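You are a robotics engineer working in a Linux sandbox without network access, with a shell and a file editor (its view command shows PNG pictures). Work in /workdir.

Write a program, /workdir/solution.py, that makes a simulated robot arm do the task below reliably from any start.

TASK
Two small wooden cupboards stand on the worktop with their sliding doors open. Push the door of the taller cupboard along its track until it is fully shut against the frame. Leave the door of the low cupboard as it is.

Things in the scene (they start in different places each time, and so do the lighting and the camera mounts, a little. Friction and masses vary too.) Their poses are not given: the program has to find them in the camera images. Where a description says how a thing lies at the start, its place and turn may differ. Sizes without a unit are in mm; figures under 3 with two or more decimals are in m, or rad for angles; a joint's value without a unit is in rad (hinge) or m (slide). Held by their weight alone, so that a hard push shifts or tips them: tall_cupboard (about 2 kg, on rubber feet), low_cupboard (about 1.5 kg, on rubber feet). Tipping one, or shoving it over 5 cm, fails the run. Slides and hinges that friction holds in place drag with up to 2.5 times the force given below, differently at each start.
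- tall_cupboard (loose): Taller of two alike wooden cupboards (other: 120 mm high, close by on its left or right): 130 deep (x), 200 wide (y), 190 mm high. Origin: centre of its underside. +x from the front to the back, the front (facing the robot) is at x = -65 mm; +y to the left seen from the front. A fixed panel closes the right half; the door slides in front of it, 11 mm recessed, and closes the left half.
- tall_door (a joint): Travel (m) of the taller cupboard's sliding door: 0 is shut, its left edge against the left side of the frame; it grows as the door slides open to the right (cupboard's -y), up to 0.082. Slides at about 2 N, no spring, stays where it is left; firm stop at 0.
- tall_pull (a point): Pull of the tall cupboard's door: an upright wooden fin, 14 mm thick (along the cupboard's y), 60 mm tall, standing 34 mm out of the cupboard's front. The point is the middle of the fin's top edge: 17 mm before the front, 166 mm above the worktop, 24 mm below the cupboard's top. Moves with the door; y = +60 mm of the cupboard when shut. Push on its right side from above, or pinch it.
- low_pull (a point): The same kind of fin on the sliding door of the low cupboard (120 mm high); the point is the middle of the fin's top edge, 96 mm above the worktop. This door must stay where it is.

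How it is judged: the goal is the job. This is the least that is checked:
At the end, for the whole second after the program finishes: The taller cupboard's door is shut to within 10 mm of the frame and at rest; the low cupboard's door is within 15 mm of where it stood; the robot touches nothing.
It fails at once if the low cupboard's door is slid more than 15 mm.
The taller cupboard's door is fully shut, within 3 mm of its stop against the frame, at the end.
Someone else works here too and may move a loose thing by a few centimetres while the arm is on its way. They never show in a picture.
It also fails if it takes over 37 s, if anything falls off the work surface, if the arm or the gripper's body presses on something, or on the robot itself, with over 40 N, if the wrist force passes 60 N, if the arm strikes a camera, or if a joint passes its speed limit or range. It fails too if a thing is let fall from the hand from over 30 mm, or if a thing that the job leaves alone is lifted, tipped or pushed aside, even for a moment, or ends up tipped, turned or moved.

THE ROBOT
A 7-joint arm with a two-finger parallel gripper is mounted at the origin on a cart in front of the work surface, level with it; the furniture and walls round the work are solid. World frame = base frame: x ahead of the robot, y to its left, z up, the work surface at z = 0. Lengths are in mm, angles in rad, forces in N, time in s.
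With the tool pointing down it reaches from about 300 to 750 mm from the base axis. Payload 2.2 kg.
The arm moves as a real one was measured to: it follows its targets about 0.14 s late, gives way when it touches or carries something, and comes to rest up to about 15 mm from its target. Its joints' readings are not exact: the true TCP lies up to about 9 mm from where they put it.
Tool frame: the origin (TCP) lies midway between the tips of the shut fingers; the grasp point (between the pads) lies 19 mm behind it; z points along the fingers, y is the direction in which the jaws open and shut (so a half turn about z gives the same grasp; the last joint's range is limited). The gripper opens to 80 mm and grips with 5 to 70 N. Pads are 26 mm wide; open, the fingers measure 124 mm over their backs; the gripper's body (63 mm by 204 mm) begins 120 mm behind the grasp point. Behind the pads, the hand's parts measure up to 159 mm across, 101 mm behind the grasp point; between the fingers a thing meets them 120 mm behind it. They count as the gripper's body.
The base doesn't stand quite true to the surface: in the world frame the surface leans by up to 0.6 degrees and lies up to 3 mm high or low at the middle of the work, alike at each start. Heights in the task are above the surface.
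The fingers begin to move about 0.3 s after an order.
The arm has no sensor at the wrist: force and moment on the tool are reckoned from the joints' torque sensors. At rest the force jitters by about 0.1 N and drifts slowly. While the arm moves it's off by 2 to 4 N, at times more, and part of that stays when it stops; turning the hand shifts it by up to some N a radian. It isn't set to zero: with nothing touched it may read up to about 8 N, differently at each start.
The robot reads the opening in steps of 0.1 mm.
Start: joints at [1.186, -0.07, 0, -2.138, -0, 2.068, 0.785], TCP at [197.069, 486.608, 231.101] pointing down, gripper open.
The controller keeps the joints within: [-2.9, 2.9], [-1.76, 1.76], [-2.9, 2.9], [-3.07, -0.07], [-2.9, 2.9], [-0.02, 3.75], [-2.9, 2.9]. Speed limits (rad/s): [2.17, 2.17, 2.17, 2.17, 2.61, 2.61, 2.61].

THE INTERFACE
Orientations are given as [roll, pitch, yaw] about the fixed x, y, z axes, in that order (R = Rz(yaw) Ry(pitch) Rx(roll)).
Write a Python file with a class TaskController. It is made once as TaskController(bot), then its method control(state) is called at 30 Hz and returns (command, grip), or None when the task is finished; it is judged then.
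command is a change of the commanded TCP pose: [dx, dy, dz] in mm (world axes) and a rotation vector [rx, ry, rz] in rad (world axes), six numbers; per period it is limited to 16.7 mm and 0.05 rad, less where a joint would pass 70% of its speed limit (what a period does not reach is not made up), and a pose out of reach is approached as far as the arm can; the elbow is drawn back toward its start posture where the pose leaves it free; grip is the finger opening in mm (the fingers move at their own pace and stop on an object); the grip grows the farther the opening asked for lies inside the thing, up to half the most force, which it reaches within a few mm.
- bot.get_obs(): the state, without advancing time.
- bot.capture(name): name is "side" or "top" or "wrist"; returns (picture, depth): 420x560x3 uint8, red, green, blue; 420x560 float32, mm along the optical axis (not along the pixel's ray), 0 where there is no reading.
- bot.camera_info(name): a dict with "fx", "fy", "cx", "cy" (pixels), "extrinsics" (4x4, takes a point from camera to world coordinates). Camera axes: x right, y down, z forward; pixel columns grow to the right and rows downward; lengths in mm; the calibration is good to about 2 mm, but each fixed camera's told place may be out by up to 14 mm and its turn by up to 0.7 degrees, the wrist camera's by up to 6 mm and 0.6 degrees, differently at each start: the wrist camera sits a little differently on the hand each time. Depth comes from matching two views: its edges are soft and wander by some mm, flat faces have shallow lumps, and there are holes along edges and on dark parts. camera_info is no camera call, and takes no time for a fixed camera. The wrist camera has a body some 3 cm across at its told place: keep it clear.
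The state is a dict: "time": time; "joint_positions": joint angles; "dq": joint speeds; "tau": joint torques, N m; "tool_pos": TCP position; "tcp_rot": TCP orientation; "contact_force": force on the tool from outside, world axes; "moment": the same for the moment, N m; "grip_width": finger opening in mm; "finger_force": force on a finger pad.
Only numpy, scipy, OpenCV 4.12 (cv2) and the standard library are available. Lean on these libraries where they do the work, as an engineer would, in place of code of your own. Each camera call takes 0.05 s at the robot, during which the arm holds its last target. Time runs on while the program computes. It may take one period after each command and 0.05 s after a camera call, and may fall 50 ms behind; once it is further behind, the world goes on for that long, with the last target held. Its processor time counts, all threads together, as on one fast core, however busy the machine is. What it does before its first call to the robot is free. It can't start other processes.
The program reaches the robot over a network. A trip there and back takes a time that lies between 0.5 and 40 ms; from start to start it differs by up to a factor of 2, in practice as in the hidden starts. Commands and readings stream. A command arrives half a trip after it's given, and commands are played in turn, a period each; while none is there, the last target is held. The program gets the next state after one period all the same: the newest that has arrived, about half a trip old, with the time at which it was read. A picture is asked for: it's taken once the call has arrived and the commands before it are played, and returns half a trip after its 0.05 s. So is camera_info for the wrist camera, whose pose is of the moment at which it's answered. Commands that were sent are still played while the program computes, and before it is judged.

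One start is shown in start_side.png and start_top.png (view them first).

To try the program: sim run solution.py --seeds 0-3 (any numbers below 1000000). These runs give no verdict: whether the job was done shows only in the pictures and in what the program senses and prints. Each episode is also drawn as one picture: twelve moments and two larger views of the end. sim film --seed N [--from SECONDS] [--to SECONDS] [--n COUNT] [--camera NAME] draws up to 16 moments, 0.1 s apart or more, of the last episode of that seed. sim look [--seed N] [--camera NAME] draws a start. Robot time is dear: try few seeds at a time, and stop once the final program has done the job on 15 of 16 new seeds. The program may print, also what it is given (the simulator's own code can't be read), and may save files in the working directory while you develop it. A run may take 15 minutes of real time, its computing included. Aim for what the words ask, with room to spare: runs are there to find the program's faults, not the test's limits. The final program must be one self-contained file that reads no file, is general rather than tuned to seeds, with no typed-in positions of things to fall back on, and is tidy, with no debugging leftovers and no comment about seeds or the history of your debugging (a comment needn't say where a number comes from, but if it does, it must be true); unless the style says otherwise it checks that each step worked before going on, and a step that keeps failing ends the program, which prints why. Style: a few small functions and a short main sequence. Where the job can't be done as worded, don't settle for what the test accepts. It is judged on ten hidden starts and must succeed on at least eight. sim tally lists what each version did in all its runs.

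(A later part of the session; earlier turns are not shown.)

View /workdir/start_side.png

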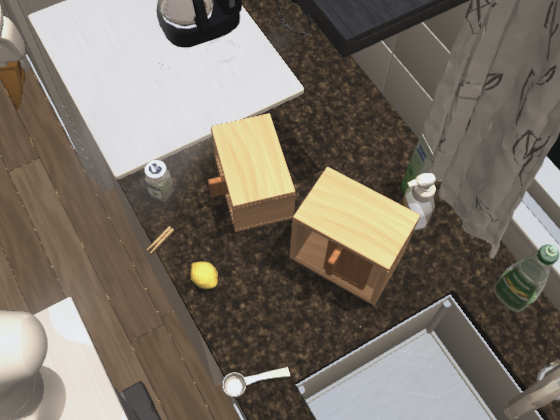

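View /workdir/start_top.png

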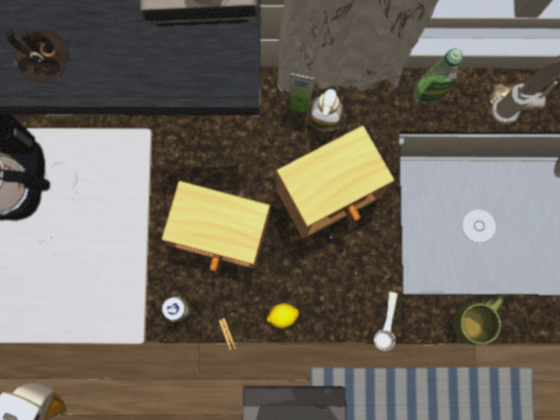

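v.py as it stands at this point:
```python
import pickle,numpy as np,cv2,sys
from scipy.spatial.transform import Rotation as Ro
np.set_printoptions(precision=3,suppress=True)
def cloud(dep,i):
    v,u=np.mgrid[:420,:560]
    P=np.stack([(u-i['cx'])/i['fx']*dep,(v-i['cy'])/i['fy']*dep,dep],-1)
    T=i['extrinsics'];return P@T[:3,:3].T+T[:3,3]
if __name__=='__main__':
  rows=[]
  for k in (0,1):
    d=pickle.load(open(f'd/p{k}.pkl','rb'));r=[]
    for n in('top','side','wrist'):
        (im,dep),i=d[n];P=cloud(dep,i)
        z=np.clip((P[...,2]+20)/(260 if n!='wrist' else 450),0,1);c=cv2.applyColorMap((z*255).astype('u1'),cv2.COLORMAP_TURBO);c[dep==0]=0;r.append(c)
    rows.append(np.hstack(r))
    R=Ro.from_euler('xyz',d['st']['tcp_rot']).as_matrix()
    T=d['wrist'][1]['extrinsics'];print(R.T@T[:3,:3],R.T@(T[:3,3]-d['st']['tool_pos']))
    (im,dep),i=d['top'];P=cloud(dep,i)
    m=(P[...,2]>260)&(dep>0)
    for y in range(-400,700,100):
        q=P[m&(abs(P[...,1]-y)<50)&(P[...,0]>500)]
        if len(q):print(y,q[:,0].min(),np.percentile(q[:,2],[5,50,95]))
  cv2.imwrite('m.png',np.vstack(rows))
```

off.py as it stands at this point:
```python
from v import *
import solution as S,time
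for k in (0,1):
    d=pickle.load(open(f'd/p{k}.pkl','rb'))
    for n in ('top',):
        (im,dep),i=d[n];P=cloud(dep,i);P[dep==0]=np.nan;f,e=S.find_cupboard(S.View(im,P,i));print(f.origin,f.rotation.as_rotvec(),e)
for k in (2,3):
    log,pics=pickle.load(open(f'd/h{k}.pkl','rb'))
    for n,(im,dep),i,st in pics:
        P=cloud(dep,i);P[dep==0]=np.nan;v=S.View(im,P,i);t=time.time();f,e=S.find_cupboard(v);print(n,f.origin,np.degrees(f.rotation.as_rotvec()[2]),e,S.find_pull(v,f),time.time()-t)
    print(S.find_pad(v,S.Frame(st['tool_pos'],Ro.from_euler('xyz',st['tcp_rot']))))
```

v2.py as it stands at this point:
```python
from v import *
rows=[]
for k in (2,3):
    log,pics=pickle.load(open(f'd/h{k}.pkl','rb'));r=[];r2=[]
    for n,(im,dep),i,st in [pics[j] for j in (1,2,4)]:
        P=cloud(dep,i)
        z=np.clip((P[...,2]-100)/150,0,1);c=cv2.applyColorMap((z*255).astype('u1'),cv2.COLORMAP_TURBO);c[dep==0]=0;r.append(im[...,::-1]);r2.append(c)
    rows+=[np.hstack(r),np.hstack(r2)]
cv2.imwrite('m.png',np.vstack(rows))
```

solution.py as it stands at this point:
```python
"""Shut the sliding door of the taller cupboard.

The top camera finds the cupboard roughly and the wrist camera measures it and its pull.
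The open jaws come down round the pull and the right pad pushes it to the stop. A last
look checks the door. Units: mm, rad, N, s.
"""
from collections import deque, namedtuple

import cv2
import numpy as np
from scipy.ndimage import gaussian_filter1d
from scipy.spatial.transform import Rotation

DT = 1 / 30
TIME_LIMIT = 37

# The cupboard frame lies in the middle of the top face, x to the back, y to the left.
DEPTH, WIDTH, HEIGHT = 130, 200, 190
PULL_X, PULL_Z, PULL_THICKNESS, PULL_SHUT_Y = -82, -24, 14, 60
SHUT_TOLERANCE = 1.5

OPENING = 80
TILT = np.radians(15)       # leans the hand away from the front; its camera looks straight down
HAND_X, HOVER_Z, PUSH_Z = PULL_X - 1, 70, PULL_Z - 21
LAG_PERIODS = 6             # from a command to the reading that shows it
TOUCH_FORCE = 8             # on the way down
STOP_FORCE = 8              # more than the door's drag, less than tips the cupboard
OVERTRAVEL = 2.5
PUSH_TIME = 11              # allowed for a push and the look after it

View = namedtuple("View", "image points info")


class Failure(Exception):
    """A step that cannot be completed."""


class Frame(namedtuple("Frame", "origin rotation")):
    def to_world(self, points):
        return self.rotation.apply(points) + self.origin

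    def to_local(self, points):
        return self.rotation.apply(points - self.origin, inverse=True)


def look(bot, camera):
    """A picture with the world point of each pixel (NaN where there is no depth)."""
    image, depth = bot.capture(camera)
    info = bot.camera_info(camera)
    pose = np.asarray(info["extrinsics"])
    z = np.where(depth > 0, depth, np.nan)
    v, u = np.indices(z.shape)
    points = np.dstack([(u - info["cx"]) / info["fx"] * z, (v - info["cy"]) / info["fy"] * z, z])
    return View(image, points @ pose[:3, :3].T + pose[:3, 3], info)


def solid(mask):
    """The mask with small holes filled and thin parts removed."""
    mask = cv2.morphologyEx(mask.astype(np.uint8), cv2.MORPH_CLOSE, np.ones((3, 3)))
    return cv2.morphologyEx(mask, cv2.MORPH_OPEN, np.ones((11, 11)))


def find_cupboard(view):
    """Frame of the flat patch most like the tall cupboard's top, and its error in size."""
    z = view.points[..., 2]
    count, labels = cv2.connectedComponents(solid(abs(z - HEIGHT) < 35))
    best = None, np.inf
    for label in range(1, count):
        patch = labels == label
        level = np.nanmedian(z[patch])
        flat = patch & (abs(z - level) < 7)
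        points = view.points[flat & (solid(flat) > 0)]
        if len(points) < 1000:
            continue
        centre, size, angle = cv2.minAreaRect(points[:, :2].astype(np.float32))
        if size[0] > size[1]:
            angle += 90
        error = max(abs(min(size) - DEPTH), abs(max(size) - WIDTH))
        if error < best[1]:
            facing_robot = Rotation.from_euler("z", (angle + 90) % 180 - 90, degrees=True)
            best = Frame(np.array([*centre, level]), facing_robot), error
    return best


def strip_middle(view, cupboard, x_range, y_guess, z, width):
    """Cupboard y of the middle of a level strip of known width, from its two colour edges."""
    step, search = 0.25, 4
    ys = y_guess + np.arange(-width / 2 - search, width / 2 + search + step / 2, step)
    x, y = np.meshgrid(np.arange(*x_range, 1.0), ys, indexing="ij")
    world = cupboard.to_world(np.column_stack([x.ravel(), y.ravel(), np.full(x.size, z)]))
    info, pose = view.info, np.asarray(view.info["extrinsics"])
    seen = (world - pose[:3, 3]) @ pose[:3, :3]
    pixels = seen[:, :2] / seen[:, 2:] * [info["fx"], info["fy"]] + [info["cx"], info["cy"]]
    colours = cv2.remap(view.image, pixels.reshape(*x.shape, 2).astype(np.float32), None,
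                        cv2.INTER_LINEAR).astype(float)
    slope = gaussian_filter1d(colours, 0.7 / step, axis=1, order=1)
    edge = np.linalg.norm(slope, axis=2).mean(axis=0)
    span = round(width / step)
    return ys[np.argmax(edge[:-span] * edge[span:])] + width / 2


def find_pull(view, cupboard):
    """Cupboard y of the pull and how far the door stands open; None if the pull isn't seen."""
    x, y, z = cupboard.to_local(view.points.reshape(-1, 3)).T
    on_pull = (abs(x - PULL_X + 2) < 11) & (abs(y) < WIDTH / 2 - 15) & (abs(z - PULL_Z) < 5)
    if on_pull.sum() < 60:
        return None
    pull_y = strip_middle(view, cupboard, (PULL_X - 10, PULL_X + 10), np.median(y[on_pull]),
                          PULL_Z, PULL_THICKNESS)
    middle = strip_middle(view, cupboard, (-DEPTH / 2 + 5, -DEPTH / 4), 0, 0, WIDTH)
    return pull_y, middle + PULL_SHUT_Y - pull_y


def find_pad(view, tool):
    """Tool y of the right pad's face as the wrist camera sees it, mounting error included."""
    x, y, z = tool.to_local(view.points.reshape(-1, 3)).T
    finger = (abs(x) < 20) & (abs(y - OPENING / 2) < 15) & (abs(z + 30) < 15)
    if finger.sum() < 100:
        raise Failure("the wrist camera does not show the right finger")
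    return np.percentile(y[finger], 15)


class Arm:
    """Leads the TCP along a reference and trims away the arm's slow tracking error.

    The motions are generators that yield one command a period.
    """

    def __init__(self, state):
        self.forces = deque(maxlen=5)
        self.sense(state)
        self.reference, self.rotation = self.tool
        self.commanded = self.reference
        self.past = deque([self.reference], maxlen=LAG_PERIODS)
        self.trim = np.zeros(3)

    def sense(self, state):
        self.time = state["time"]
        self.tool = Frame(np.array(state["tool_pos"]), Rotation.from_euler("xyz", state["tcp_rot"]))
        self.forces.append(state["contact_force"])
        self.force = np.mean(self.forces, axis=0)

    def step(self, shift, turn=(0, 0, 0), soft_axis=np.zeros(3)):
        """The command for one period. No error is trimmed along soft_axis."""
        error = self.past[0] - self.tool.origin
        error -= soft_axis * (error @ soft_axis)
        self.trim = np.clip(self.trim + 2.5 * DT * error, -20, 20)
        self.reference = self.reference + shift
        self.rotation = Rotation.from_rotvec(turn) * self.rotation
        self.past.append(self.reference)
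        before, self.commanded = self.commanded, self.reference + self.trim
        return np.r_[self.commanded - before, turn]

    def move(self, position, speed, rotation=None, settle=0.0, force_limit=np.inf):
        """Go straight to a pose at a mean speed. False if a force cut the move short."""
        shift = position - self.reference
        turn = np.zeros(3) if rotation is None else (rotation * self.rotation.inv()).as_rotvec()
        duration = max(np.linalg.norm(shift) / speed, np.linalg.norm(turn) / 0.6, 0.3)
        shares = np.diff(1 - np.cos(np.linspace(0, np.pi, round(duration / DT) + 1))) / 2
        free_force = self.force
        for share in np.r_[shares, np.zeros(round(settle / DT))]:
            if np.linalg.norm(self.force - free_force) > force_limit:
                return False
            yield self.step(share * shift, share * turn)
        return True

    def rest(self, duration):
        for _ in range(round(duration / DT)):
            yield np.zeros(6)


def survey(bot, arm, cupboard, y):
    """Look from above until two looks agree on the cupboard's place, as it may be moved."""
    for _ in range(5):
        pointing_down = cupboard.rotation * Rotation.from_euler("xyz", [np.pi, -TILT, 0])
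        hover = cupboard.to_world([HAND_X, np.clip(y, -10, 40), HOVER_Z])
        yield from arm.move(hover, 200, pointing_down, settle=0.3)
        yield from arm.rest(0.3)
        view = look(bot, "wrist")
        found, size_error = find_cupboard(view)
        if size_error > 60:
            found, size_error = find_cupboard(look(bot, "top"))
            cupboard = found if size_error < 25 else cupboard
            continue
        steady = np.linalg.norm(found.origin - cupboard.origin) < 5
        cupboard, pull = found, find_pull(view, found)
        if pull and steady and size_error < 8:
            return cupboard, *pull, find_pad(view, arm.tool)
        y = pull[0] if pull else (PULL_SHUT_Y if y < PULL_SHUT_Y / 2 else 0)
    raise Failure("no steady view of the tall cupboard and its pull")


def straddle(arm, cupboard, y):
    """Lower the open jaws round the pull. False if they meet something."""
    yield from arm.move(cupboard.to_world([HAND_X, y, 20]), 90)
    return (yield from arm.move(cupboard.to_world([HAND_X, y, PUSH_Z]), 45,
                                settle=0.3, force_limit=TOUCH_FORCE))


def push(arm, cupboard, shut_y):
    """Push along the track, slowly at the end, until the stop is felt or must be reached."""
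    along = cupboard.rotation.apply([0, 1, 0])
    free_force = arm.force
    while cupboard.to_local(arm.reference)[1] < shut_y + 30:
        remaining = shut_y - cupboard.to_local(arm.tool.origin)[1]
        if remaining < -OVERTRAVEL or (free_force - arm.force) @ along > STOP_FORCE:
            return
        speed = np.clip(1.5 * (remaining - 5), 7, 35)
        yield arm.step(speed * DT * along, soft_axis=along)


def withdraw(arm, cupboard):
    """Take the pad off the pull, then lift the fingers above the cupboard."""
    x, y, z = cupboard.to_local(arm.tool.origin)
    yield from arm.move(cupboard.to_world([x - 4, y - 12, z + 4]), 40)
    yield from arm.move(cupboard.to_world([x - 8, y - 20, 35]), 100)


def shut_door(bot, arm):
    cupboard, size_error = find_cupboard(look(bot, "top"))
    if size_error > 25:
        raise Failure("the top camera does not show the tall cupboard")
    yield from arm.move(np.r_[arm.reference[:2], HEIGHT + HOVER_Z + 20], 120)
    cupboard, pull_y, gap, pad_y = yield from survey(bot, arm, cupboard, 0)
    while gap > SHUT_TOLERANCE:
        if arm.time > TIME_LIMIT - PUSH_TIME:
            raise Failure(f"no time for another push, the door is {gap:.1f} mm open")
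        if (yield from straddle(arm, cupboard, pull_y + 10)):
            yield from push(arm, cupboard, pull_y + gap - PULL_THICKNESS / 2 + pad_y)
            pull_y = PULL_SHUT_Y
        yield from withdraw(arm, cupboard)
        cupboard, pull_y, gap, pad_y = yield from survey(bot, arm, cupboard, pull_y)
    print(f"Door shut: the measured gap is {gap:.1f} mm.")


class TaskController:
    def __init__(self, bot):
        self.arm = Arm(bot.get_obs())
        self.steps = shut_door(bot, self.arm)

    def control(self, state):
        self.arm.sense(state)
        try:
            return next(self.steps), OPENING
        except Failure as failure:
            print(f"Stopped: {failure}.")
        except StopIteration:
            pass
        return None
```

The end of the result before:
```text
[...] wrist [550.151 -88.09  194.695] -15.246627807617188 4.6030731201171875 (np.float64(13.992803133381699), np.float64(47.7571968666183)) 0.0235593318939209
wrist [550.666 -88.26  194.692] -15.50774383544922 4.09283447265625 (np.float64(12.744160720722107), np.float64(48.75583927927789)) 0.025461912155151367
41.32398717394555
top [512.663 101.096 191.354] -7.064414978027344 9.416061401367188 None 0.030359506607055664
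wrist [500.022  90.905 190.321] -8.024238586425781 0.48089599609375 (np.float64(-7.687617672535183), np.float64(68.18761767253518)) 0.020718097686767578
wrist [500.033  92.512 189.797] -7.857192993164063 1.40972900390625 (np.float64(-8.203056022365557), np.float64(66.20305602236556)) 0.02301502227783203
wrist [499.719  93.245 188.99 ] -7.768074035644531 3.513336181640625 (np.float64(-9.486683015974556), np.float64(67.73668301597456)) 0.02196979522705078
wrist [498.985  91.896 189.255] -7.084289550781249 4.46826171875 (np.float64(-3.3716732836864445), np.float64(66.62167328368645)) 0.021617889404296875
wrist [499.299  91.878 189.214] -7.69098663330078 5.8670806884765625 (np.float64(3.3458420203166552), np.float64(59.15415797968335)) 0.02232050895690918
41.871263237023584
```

```bash
cd /workdir; cat > rect.py <<'E'
from v import *
import solution as S
def rect(v,f,z,xr,yr,s=3):
    x,y=np.meshgrid(np.arange(xr[1],xr[0],-1/s),np.arange(yr[1],yr[0],-1/s),indexing='ij')
    w=f.to_world(np.c_[x.ravel(),y.ravel(),np.full(x.size,z)]);T=v.info['extrinsics'];c=(w-T[:3,3])@T[:3,:3]
    px=(c[:,:2]/c[:,2:]*[v.info['fx'],v.info['fy']]+[v.info['cx'],v.info['cy']]).reshape(*x.shape,2).astype('f4')
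    return cv2.remap(v.image,px,None,1)[...,::-1].copy()
def panel(v):
    f,e=S.find_cupboard(v);r=S.find_pull(v,f)
    a=rect(v,f,0,(-70,-20),(-110,110));b=rect(v,f,-24,(-105,-60),(-110,110))
    for y in(-100,100):a[::4,int((110-y)*3)]=(255,0,0)
    if r:
        for y in(-7,7):b[::4,int(round((110-y-r[0])*3))]=(255,255,0)
        m=r[0]+r[1]-60
        for y in(-100,100):a[2::4,int(round((110-y-m)*3))]=(0,0,255)
        cv2.putText(b,'%.1f'%r[1],(5,20),0,.7,(255,255,255),2)
    return np.vstack([a,b])
if __name__=='__main__':
  cols=[]
  for k in (2,3):
    log,pics=pickle.load(open(f'd/h{k}.pkl','rb'));c=[]
    for n,(im,dep),i,st in pics[1:]:
        P=cloud(dep,i);P[dep==0]=np.nan;c.append(panel(S.View(im,P,i)))
    cols.append(np.vstack(c))
  cv2.imwrite('m.png',np.hstack(cols))
E
python3 rect.py
```

View /workdir/m.png

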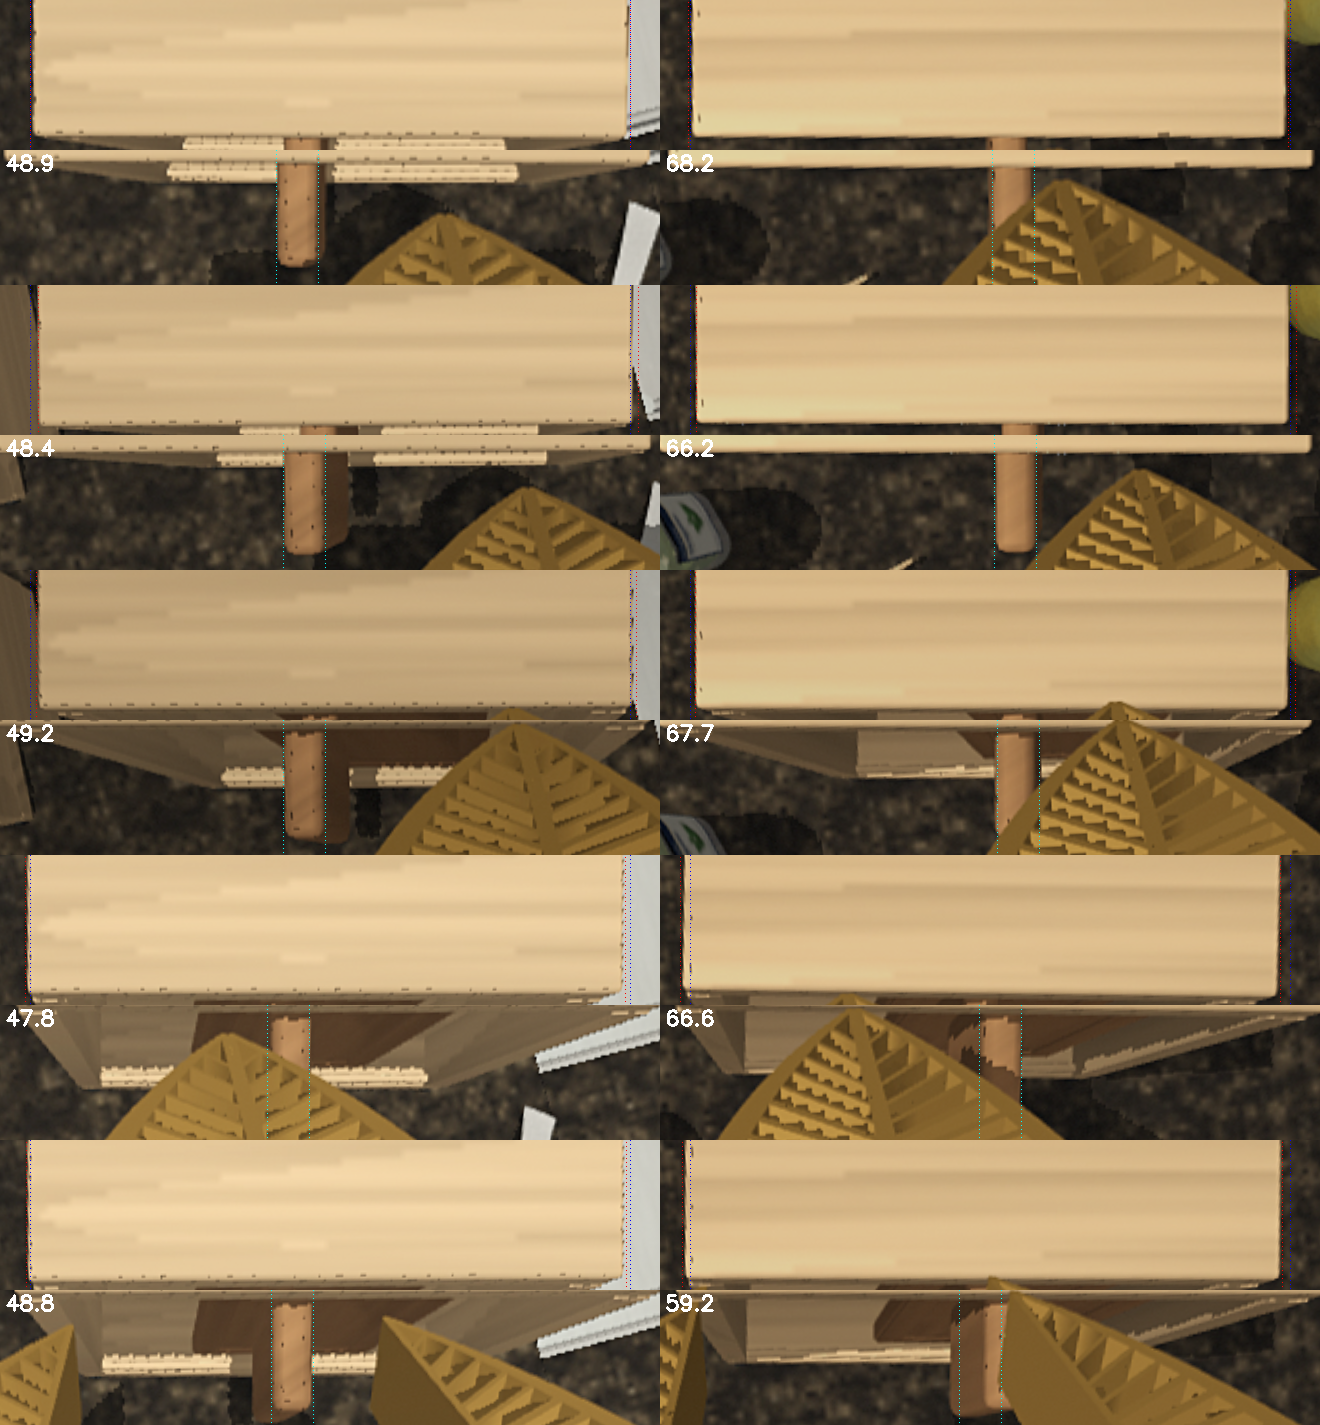

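```bash
cd /workdir; python3 - <<'E'
s=open('solution.py').read()
def rep(a,b):
    global s
    assert s.count(a)==1,a
    s=s.replace(a,b)
rep('''def strip_middle(view, cupboard, x_range, y_guess, z, width):
    """Cupboard y of the middle of a level strip of known width, from its two colour edges."""
    step, search = 0.25, 4
''','''def measure_strip(view, cupboard, x_range, y_guess, z, width, slack):
    """Middle (cupboard y) and width of a level strip, from its two colour edges."""
    step, search = 0.25, 6
''')
rep('''    span = round(width / step)
    return ys[np.argmax(edge[:-span] * edge[span:])] + width / 2
''','''    score = np.outer(edge, edge) * (abs(ys - ys[:, None] - width) <= slack)
    right, left = ys[list(np.unravel_index(score.argmax(), score.shape))]
    return (left + right) / 2, left - right
''')
rep('''    pull_y = strip_middle(view, cupboard, (PULL_X - 10, PULL_X + 10), np.median(y[on_pull]),
                          PULL_Z, PULL_THICKNESS)
    middle = strip_middle(view, cupboard, (-DEPTH / 2 + 5, -DEPTH / 4), 0, 0, WIDTH)
    return pull_y, middle + PULL_SHUT_Y - pull_y
''','''    pull_y, _ = measure_strip(view, cupboard, (PULL_X - 10, PULL_X + 10), np.median(y[on_pull]),
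                              PULL_Z, PULL_THICKNESS, slack=1.5)
    middle, width = measure_strip(view, cupboard, (5 - DEPTH / 2, -DEPTH / 4), 0, 0, WIDTH, slack=6)
    return pull_y, middle + PULL_SHUT_Y * width / WIDTH - pull_y
''')
rep("np.clip(y, -10, 40)","y - CAMERA_Y")
rep("LAG_PERIODS = 6 ","CAMERA_Y = 16               # the wrist camera sits this far left of the TCP\nLAG_PERIODS = 6 ")
rep("size_error < 8:","size_error < 8 and abs(pull[0] - y) < 10:")
rep("size_error < 25 else","size_error < 40 else")
rep("size_error > 25:","size_error > 40:")
open('solution.py','w').write(s)
E
python3 off.py; cat solution.py hook.py > dev.py; sim run dev.py --seeds 0-2
```

```text
[563.313 198.395 193.119] [0.    0.    0.067] 15.424270629882812
[595.991   1.544 183.066] [ 0.     0.    -0.038] 15.905654907226562
top [549.523 -94.173 192.066] -14.407081604003906 10.305892944335938 None 0.027640819549560547
wrist [550.567 -88.846 194.923] -15.277328491210938 0.9827728271484375 (np.float64(11.136149121043374), np.float64(48.21385087895663)) 0.02831292152404785
wrist [551.416 -87.601 194.779] -15.65925598144531 1.542236328125 (np.float64(9.063211443666999), np.float64(48.636788556333)) 0.02870798110961914
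wrist [549.988 -86.144 194.539] -15.5595703125 5.1543121337890625 (np.float64(8.92203949587611), np.float64(48.477960504123885)) 0.03048253059387207
wrist [550.151 -88.09  194.695] -15.246627807617188 4.6030731201171875 (np.float64(14.742803133381699), np.float64(46.5071968666183)) 0.036211490631103516
wrist [550.666 -88.26  194.692] -15.50774383544922 4.09283447265625 (np.float64(12.619160720722107), np.float64(48.38083927927789)) 0.0342557430267334
41.32398717394555
top [512.663 101.096 191.354] -7.064414978027344 9.416061401367188 None 0.03298234939575195
wrist [500.022  90.905 190.321] -8.024238586425781 0.48089599609375 (np.float64(-7.437617672535183), np.float64(67.18761767253518)) 0.028463363647460938
wrist [500.033  92.512 189.797] -7.857192993164063 1.40972900390625 (np.float64(-8.203056022365557), np.float64(66.75305602236556)) 0.026892900466918945
wrist [499.719  93.245 188.99 ] -7.768074035644531 3.513336181640625 (np.float64(-9.361683015974556), np.float64(68.21168301597456)) 0.029268503189086914
wrist [498.985  91.896 189.255] -7.084289550781249 4.46826171875 (np.float64(-3.871673283686445), np.float64(66.52167328368644)) 0.04699373245239258
wrist [499.299  91.878 189.214] -7.69098663330078 5.8670806884765625 (np.float64(4.845842020316656), np.float64(57.25415797968334)) 0.03281593322753906
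41.871263237023584
seed 0: ran (15.99 s, 0.12 s of it while the program computed)
  peaks (forces smoothed over 0.04 s; joint_speed as a share of its limit): {'wrist_N': 5.92, 'joint_speed': 0.21}
  printed:
    t=0.0 top [563.3 198.4 193.1] 3.9 err 15.4
    t=3.2 wrist [558.5 191.4 191.3] 5.0 err 1.7
       pull,gap [-18.   77.5]
    t=4.2 wrist [557.8 191.7 191.4] 5.3 err 1.4
       pull,gap [-17.4  77.3]
       straddle True [-82.8  -7.3 -45.3]
       push end t=12.1 rem -2.5 [-82.9  98.4 -45.8] F [-0.6 -6.3 -3.5]
    t=14.5 wrist [558.9 194.5 191.1] 3.7 err 2.6
       pull,gap [61.6 -0.2]
    Door shut: the measured gap is -0.2 mm.
    q4min -2.57 q7 0.78 1.46 r_40763_9101
seed 1: ran (15.5 s)
  peaks (forces smoothed over 0.04 s; joint_speed as a share of its limit): {'wrist_N': 5.09, 'joint_speed': 0.24}
  printed:
    t=0.0 top [596.    1.5 183.1] -2.2 err 15.9
    t=4.0 wrist [605.6 -18.2 192.1] -1.3 err 2.5
       pull,gap [14.6 45.6]
    t=5.0 wrist [604.9 -18.2 191.9] -0.8 err 1.1
       pull,gap [14.9 45.3]
       straddle True [-82.5  25.  -44.9]
       push end t=11.8 rem -2.7 [-82.7  93.4 -44.8] F [ 3.9 -4.1 -0.9]
    t=14.1 wrist [604.9 -18.5 192.2] -0.4 err 1.8
       pull,gap [62.3 -0.6]
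    Door shut: the measured gap is -0.6 mm.
    q4min -2.54 q7 0.78 1.04 r_39753_8328
seed 2: ran (15.46 s)
  peaks (forces smoothed over 0.04 s; joint_speed as a share of its limit): {'wrist_N': 7.32, 'joint_speed': 0.26}
  printed:
    t=0.0 top [512.7 101.1 191.4] -7.1 err 9.4
    t=3.3 wrist [500.   90.1 190.6] -7.7 err 0.6
       pull,gap [-6.4 66.6]
    t=4.3 wrist [499.4  91.4 190.3] -7.8 err 1.5
       pull,gap [-7.7 67. ]
       straddle True [-83.    2.5 -45.6]
       push end t=11.6 rem -2.6 [-83.4  97.2 -44.9] F [ 4.4 -6.1 -1.2]
    t=14.0 wrist [499.7  91.2 190.9] -7.6 err 1.0
       pull,gap [61.9 -0.7]
    Door shut: the measured gap is -0.7 mm.
    q4min -2.80 q7 0.78 1.61 r_39077_7213
seed 0 drawn, picture: /workdir/pics/film_7_0.png
seed 1 drawn, picture: /workdir/pics/film_7_1.png
seed 2 drawn, picture: /workdir/pics/film_7_2.png
3 run
```

```bash
cd /workdir; cat > pl.py <<'E'
from rect import *
import matplotlib
E
python3 -c "import matplotlib" ; cat > pl.py <<'E'
from rect import *
rows=[]
for n in sys.argv[1:]:
    L=pickle.load(open(f'd/{n}.pkl','rb'))
    t0,t1,o,R,s,f=L['push'][0]
    c=np.full((285,700,3),255,'u1')
    X=lambda t:int((t-t0+2)*70)
    for k in range(-4,13,2):cv2.line(c,(0,200-k*15),(700,200-k*15),(0,0,0) if k==0 else(220,220,220))
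    cv2.line(c,(X(t1),0),(X(t1),285),(0,0,0))
    D=[(st['time'],(f-st['contact_force'])@R,(st['tool_pos']-o)@R,(cm-o)@R) for st,r,cm in L['st'] if t0-2<st['time']<t1+2]
    for fn,col in((lambda d:d[1][1],(0,0,255)),(lambda d:d[1][0],(0,200,0)),(lambda d:s-d[2][1],(255,0,0)),(lambda d:(d[3][1]-d[2][1]),(0,160,255)),(lambda d:d[2][0]+83,(160,0,160))):
        cv2.polylines(c,[np.array([(X(d[0]),int(200-15*fn(d))) for d in D])],False,col)
    v=L['views'][-1]
    rows.append(np.hstack([c,panel(S.View(v[2],v[3].astype(float),v[4]))]))
cv2.imwrite('m.png',np.vstack(rows))
E
python3 pl.py r_40763_9101 r_39753_8328 r_39077_7213
```

View /workdir/m.png

View /workdir/pics/film_7_0.png

```text
Traceback (most recent call last):
  File "<string>", line 1, in <module>
    import matplotlib
ModuleNotFoundError: No module named 'matplotlib'
```

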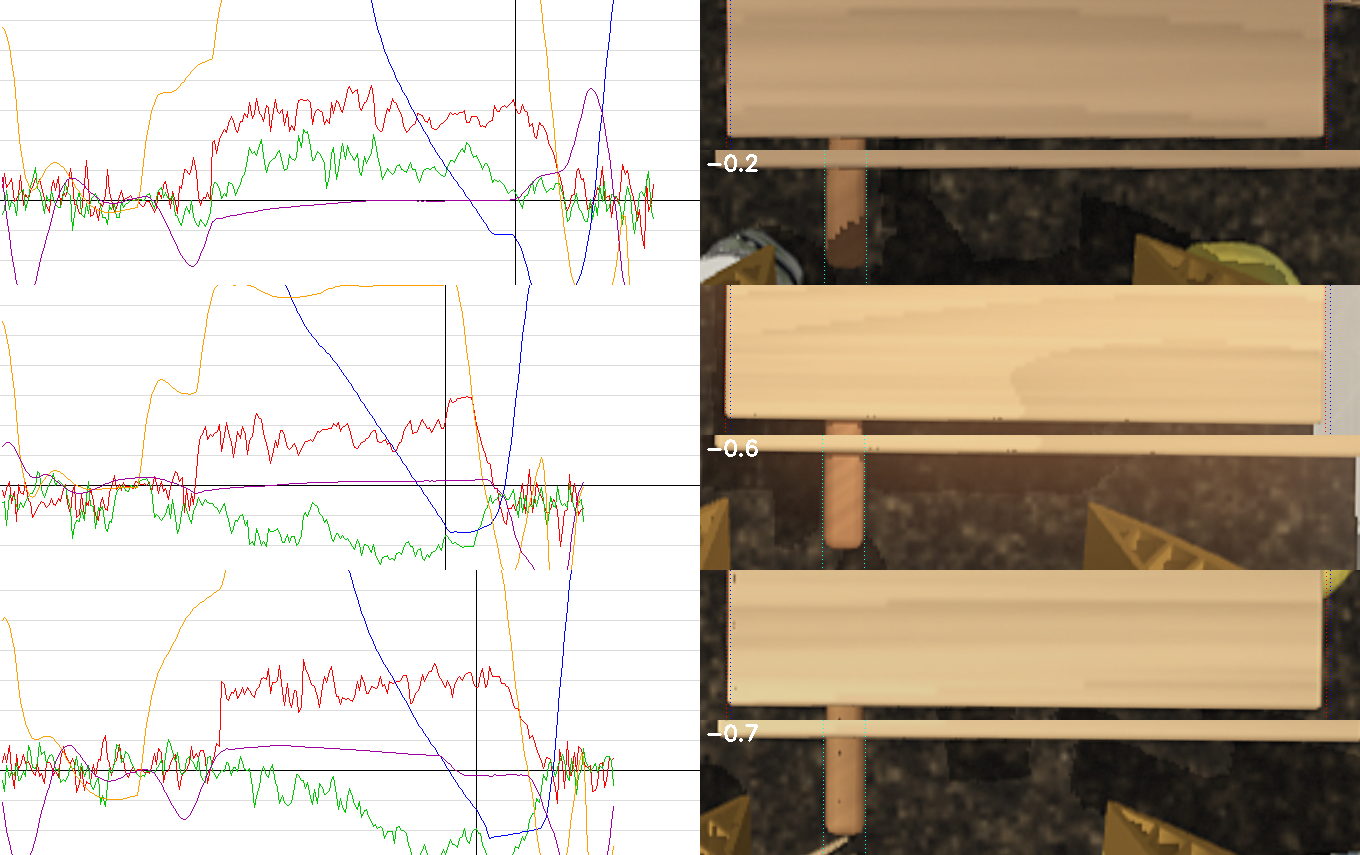

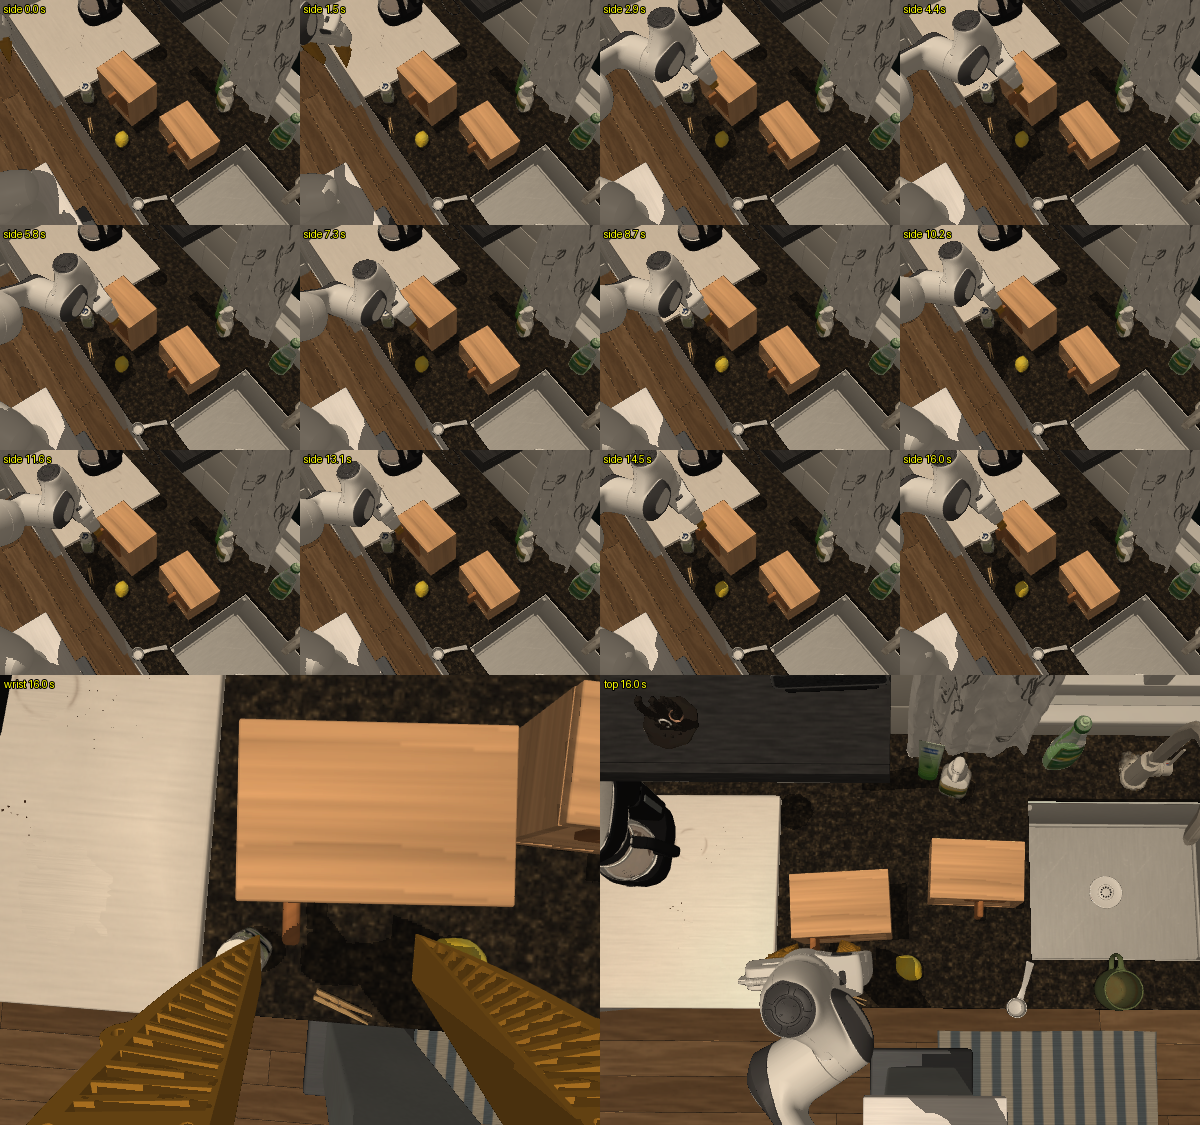

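```bash
cd /workdir; python3 - <<'E'
s=open('solution.py').read()
def rep(a,b):
    global s
    assert s.count(a)==1,a
    s=s.replace(a,b)
a=s.index('def push(');b=s.index('def shut_door')
s=s[:a]+'''def push(arm, cupboard, shut_y):
    """Push along the track, slowly at the end, until the hand stalls at the door's stop."""
    along = cupboard.rotation.apply([0, 1, 0])
    free_force = arm.force
    recent = deque([np.inf], maxlen=STALL_PERIODS)
    while cupboard.to_local(arm.reference)[1] < shut_y + MAX_LEAD:
        remaining = shut_y - cupboard.to_local(arm.tool.origin)[1]
        recent.append(remaining)
        stalled = remaining < 1 and recent[0] - remaining < STALL_TRAVEL
        if stalled or remaining < -OVERTRAVEL or (free_force - arm.force) @ along > PUSH_FORCE:
            return
        speed = np.clip(1.5 * (remaining - 8), 7, 35)
        yield arm.step(speed * DT * along, soft_axis=along)


def withdraw(arm, cupboard):
    """Take the pad off the pull, then lift the fingers above the cupboard."""
    along = cupboard.rotation.apply([0, 1, 0])
    x, y, z = cupboard.to_local(arm.tool.origin)
    yield from arm.move(cupboard.to_world([x - 2, y - 18, z + 2]), 80, settle=0.2, soft_axis=along)
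    yield from arm.move(cupboard.to_world([x - 8, y - 22, 35]), 100)


'''+s[b:]
rep('''STOP_FORCE = 8              # more than the door's drag, less than tips the cupboard
OVERTRAVEL = 2.5
PUSH_TIME = 11 ''','''PUSH_FORCE = 10             # well over the door's drag
STALL_PERIODS, STALL_TRAVEL = 10, 0.5
OVERTRAVEL = 6.5            # past the expected stop; some of it is lost in the loaded hand
MAX_LEAD = 45               # of the reference past the expected stop, as the arm gives way
PUSH_TIME = 13 ''')
rep("settle=0.0, force_limit=np.inf):","settle=0.0, force_limit=np.inf,\n             soft_axis=np.zeros(3)):")
rep("share * turn)","share * turn, soft_axis)")
rep('def measure_strip','def strip_middle')
rep('Middle (cupboard y) and width of a level strip','Cupboard y of the middle of a level strip')
rep("(left + right) / 2, left - right","(left + right) / 2")
rep('''pull_y, _ = measure_strip(view, cupboard, (PULL_X - 10, PULL_X + 10), np.median(y[on_pull]),
    ''','''pull_y = strip_middle(view, cupboard, (PULL_X - 10, PULL_X + 10), np.median(y[on_pull]),
''')
rep("middle, width = measure_strip","middle = strip_middle")
rep(" * width / WIDTH","")
open('solution.py','w').write(s)
E
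cat solution.py hook.py > dev.py; sim run dev.py --seeds 0-5
```

```text
seed 0: ran (16.64 s)
  peaks (forces smoothed over 0.04 s; joint_speed as a share of its limit): {'wrist_N': 5.9, 'joint_speed': 0.21}
  printed:
    t=0.0 top [563.3 198.4 193.1] 3.9 err 15.4
    t=3.2 wrist [558.5 191.4 191.3] 5.0 err 1.7
       pull,gap [-18.   77.9]
    t=4.2 wrist [557.9 192.1 191.4] 5.3 err 1.2
       pull,gap [-17.8  77.6]
       straddle True [-82.8  -7.7 -45.2]
       push end t=12.9 rem -6.6 [-81.4 102.4 -45.7] F [ 0.9 -4.8 -4. ]
    t=15.2 wrist [559.4 194.4 191.1] 4.0 err 2.1
       pull,gap [61.6  0. ]
    Door shut: the measured gap is 0.0 mm.
    q4min -2.57 q7 0.78 1.46 r_40763_9101
seed 1: ran (16.13 s)
  peaks (forces smoothed over 0.04 s; joint_speed as a share of its limit): {'wrist_N': 5.28, 'joint_speed': 0.24}
  printed:
    t=0.0 top [596.    1.5 183.1] -2.2 err 15.9
    t=4.0 wrist [605.6 -18.2 192.1] -1.3 err 2.5
       pull,gap [14.6 46. ]
    t=5.0 wrist [604.9 -18.2 191.9] -0.8 err 1.1
       pull,gap [14.9 45.7]
       straddle True [-82.5  25.  -44.9]
       push end t=12.5 rem -2.8 [-82.7  93.8 -44.9] F [ 3.4 -4.8  1.2]
    t=14.7 wrist [605.3 -19.  192.2] -0.5 err 2.7
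       pull,gap [62.4 -0.5]
    Door shut: the measured gap is -0.5 mm.
    q4min -2.54 q7 0.78 1.04 r_39753_8328
seed 2: ran (16.16 s)
  peaks (forces smoothed over 0.04 s; joint_speed as a share of its limit): {'wrist_N': 6.85, 'joint_speed': 0.26}
  printed:
    t=0.0 top [512.7 101.1 191.4] -7.1 err 9.4
    t=3.3 wrist [500.   90.1 190.6] -7.7 err 0.6
       pull,gap [-6.4 67.4]
    t=4.3 wrist [499.4  91.4 190.3] -7.8 err 1.5
       pull,gap [-7.7 67.8]
       straddle True [-83.    2.5 -45.6]
       push end t=12.4 rem -3.6 [-83.3  99.  -45. ] F [ 5.3 -6.1 -1. ]
    t=14.7 wrist [499.7  91.2 190.9] -7.6 err 1.8
       pull,gap [61.7  0. ]
    Door shut: the measured gap is 0.0 mm.
    q4min -2.80 q7 0.78 1.61 r_39077_7213
seed 3: ran (16.63 s)
  peaks (forces smoothed over 0.04 s; joint_speed as a share of its limit): {'wrist_N': 7.19, 'joint_speed': 0.28}
  printed:
    t=0.0 top [549.5 -94.2 192.1] -14.4 err 10.3
    t=4.2 wrist [550.9 -89.2 195.2] -15.8 err 1.1
       pull,gap [10.7 49.1]
    t=5.2 wrist [551.4 -89.2 195.1] -15.9 err 0.1
       pull,gap [10.5 49.5]
       straddle True [-82.5  20.3 -45.6]
       push end t=12.9 rem -6.6 [-81.2 100.9 -46. ] F [-2.9 -4.6 -4.2]
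    t=15.2 wrist [553.2 -87.1 195.1] -16.8 err 1.0
       pull,gap [61.2  0.2]
    Door shut: the measured gap is 0.2 mm.
    q4min -2.66 q7 0.78 1.28 r_40509_7217
seed 4: ran (16.29 s)
  peaks (forces smoothed over 0.04 s; joint_speed as a share of its limit): {'wrist_N': 6.1, 'joint_speed': 0.2}
  printed:
    t=0.0 top [613.8 189.9 179.8] -16.5 err 9.1
    t=3.6 wrist [631.  183.5 187.9] -16.3 err 1.7
       pull,gap [-3.3 63.9]
    t=4.6 wrist [630.2 183.8 187.9] -16.1 err 1.4
       pull,gap [-3.4 63.5]
       straddle True [-82.8   6.8 -45.6]
       push end t=12.5 rem -2.8 [-83.   97.  -45.1] F [ 1.6 -3.2 -2. ]
    t=14.9 wrist [630.9 182.3 188.2] -16.5 err 1.4
       pull,gap [61.7  0.3]
    Door shut: the measured gap is 0.3 mm.
    q4min -2.30 q7 0.78 1.79 r_40137_8029
seed 5: ran (17.33 s)
  peaks (forces smoothed over 0.04 s; joint_speed as a share of its limit): {'wrist_N': 4.91, 'joint_speed': 0.22}
  printed:
    t=0.0 top [663.4 -52.8 186.8] -2.1 err 13.8
    t=4.4 wrist [674.9 -62.6 192.8] -2.5 err 0.7
       pull,gap [-19.3  79.5]
    t=5.4 wrist [673.7 -62.7 192.5] -2.1 err 0.8
       pull,gap [-19.5  79.4]
       straddle True [-82.4  -9.6 -45.2]
       push end t=13.7 rem -3.7 [-83.8  99.2 -44.5] F [ 3.5 -3.8 -3.1]
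    t=15.9 wrist [674.7 -62.7 193.2] -2.3 err 1.1
       pull,gap [60.8  0.7]
    Door shut: the measured gap is 0.7 mm.
    q4min -2.46 q7 0.67 0.94 r_37826_7920
seed 0 drawn, picture: /workdir/pics/film_13_0.png
seed 1 drawn, picture: /workdir/pics/film_13_1.png
seed 2 drawn, picture: /workdir/pics/film_13_2.png
seed 3 drawn, picture: /workdir/pics/film_13_3.png
seed 4 drawn, picture: /workdir/pics/film_13_4.png
seed 5 drawn, picture: /workdir/pics/film_13_5.png
6 run
```

```bash
cd /workdir; python3 pl.py r_40763_9101 r_39753_8328 r_39077_7213 r_40509_7217 r_40137_8029 r_37826_7920
```

View /workdir/m.png

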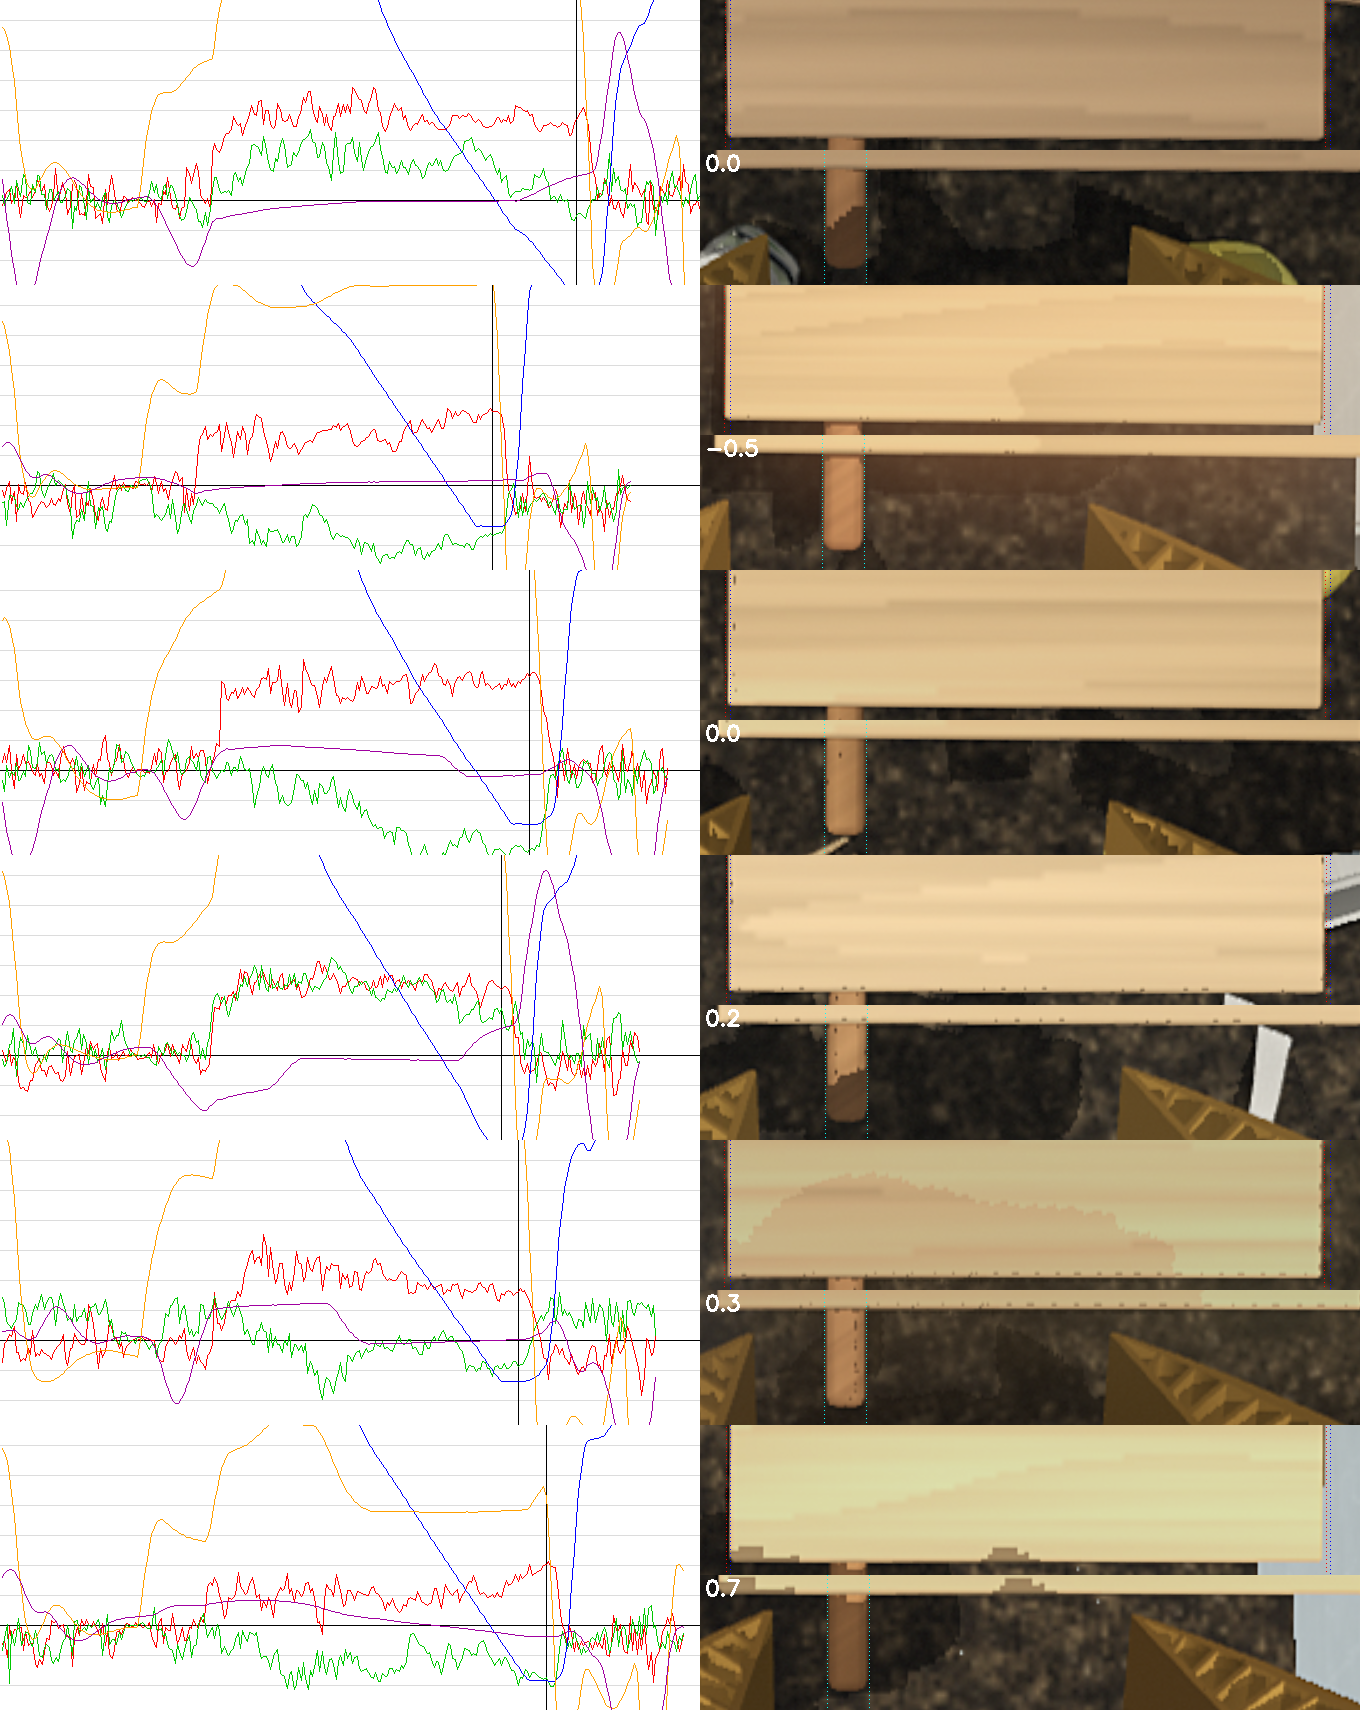

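```bash
cd /workdir; python3 - <<'E'
s=open('solution.py').read()
def rep(a,b):
    global s
    assert s.count(a)==1,a
    s=s.replace(a,b)
rep('''soft_axis=np.zeros(3)):
        """The command for one period. No error is trimmed along soft_axis."""
        error = self.past[0] - self.tool.origin
''','''soft_axis=np.zeros(3), give=0):
        """One period's command. The trim aims `give` off the reference and spares soft_axis."""
        error = self.past[0] + give - self.tool.origin
''')
rep('''    """Push along the track, slowly at the end, until the hand stalls at the door's stop."""
''','''    """Push along the track, slowly at the end, until the hand stalls at the door's stop.

    Across the track the hand yields, so that the pad's friction neither lifts nor twists
    the cupboard but bears down on it a little.
    """
''')
rep('''        if stalled or remaining < -OVERTRAVEL or (free_force - arm.force) @ along > PUSH_FORCE:
''','''        force = arm.force - free_force
        if stalled or remaining < -OVERTRAVEL or -force @ along > PUSH_FORCE:
''')
rep('''        yield arm.step(speed * DT * along, soft_axis=along)
''','''        give = np.clip(COMPLIANCE * (force - cupboard.rotation.apply(BEARING_FORCE)), -4, 4)
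        yield arm.step(speed * DT * along, soft_axis=along, give=give)
''')
rep("OVERTRAVEL = 6.5 ","OVERTRAVEL = 5   ")
rep("STALL_PERIODS, STALL_TRAVEL = 10, 0.5\n","BEARING_FORCE = (1, 0, 2)   # wanted on the hand across the track, in cupboard axes\nCOMPLIANCE = 1.0            # mm/N across the track\nSTALL_PERIODS, STALL_TRAVEL = 10, 0.5\n")
open('solution.py','w').write(s)
E
cat solution.py hook.py > dev.py; sim run dev.py --seeds 0,3,6,7,8,9 | grep -v drawn
```

```text
seed 0: ran (26.04 s)
  peaks (forces smoothed over 0.04 s; joint_speed as a share of its limit): {'wrist_N': 6.25, 'joint_speed': 0.21}
  printed:
    t=0.0 top [563.3 198.4 193.1] 3.9 err 15.4
    t=3.2 wrist [558.5 191.4 191.3] 5.0 err 1.7
       pull,gap [-18.   77.9]
    t=4.2 wrist [557.9 192.1 191.4] 5.3 err 1.2
       pull,gap [-17.8  77.6]
       straddle True [-82.8  -7.7 -45.2]
       push end t=12.5 rem -5.2 [-83.3 101.  -48.9] F [-0.8 -4.4 -5.3]
    t=14.8 wrist [559.1 196.3 191.1] 3.1 err 1.8
       pull,gap [57.   4.8]
       straddle True [-82.8  67.1 -45. ]
       push end t=22.2 rem -1.3 [-83.1  99.1 -48.8] F [ 0.  -4.8 -1.8]
    t=24.6 wrist [559.2 196.2 191.1] 3.0 err 2.7
       pull,gap [61.8 -0. ]
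    Door shut: the measured gap is -0.0 mm.
    q4min -2.57 q7 0.78 1.47 r_40763_9101
seed 3: ran (16.38 s, 0.05 s of it while the program computed)
  peaks (forces smoothed over 0.04 s; joint_speed as a share of its limit): {'wrist_N': 6.41, 'joint_speed': 0.28}
  printed:
    t=0.0 top [549.5 -94.2 192.1] -14.4 err 10.3
    t=4.2 wrist [550.9 -89.2 195.2] -15.8 err 1.1
       pull,gap [10.7 49.1]
    t=5.2 wrist [551.4 -89.2 195.1] -15.9 err 0.1
       pull,gap [10.5 49.5]
       straddle True [-82.5  20.3 -45.6]
       push end t=12.5 rem -2.0 [-86.1  96.2 -48.6] F [-2.3 -5.8 -1. ]
    t=14.9 wrist [551.5 -90.3 195.2] -15.2 err 1.1
       pull,gap [62.  0.]
    Door shut: the measured gap is 0.0 mm.
    q4min -2.66 q7 0.78 1.28 r_40509_7217
seed 6: ran (15.42 s, 0.05 s of it while the program computed)
  peaks (forces smoothed over 0.04 s; joint_speed as a share of its limit): {'wrist_N': 5.54, 'joint_speed': 0.2}
  printed:
    t=0.0 top [615.2 191.3 191.8] -0.9 err 8.7
    t=3.3 wrist [621.3 183.9 194.9] -1.6 err 1.4
       pull,gap [11.9 49. ]
    t=4.3 wrist [621.  184.2 194.9] -1.5 err 1.2
       pull,gap [11.9 48.9]
       straddle True [-82.6  22.2 -44.8]
       push end t=11.6 rem -2.4 [-81.7  99.7 -46.4] F [ 3.  -5.6  0.7]
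    t=14.0 wrist [621.  183.7 195. ] -1.8 err 2.3
       pull,gap [61.9 -0.1]
    Door shut: the measured gap is -0.1 mm.
    q4min -2.33 q7 0.78 1.51 r_38249_6250
seed 7: ran (17.24 s)
  peaks (forces smoothed over 0.04 s; joint_speed as a share of its limit): {'wrist_N': 5.73, 'joint_speed': 0.22}
  printed:
    t=0.0 top [693.1 -78.7 190.1] -4.3 err 11.9
    t=4.6 wrist [691.  -88.3 192.2] -3.2 err 2.7
       pull,gap [-0.9 60.8]
    t=5.6 wrist [690.9 -88.8 192. ] -3.3 err 3.1
       pull,gap [-0.9 60.9]
       straddle True [-82.6   9.1 -44.5]
       push end t=13.5 rem -3.4 [-82.5  96.4 -48.5] F [ 1.4 -5.8 -0.8]
    t=15.8 wrist [691.7 -89.4 192.8] -3.1 err 2.4
       pull,gap [61.6 -0.2]
    Door shut: the measured gap is -0.2 mm.
    q4min -2.44 q7 0.67 0.90 r_39684_8797
seed 8: ran (15.69 s, 0.05 s of it while the program computed)
  peaks (forces smoothed over 0.04 s; joint_speed as a share of its limit): {'wrist_N': 4.36, 'joint_speed': 0.21}
  printed:
    t=0.0 top [588.9 184.5 190.8] -0.1 err 7.2
    t=3.3 wrist [595.8 186.9 191.7] -1.3 err 1.6
       pull,gap [-1.6 62. ]
    t=4.3 wrist [595.  187.4 191.6] -0.8 err 2.6
       pull,gap [-1.  61.2]
       straddle True [-82.5   9.2 -45.5]
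       push end t=11.9 rem -3.4 [-84.1  96.2 -47.7] F [-0.2 -3.9 -0.6]
    t=14.2 wrist [595.3 186.2 192.2] -1.2 err 2.7
       pull,gap [61.9 -0.1]
    Door shut: the measured gap is -0.1 mm.
    q4min -2.42 q7 0.78 1.54 r_37695_8183
seed 9: ran (16.84 s)
  peaks (forces smoothed over 0.04 s; joint_speed as a share of its limit): {'wrist_N': 5.82, 'joint_speed': 0.23}
  printed:
    t=0.0 top [587.5 -16.8 190.7] 11.1 err 9.9
    t=4.2 wrist [579.9 -32.6 193.9] 11.9 err 0.9
       pull,gap [ 0.7 59.9]
    t=5.2 wrist [579.9 -32.4 194.1] 11.6 err 0.3
       pull,gap [-0.2 60.2]
       straddle True [-82.7   9.7 -44.8]
       push end t=13.1 rem -3.6 [-82.2 100.2 -48.7] F [ 1.1 -6.6 -1.8]
    t=15.4 wrist [581.  -32.4 194.5] 11.4 err 1.6
       pull,gap [60.3  0.4]
    Door shut: the measured gap is 0.4 mm.
    q4min -2.66 q7 0.40 0.79 r_38092_7888
6 run
```

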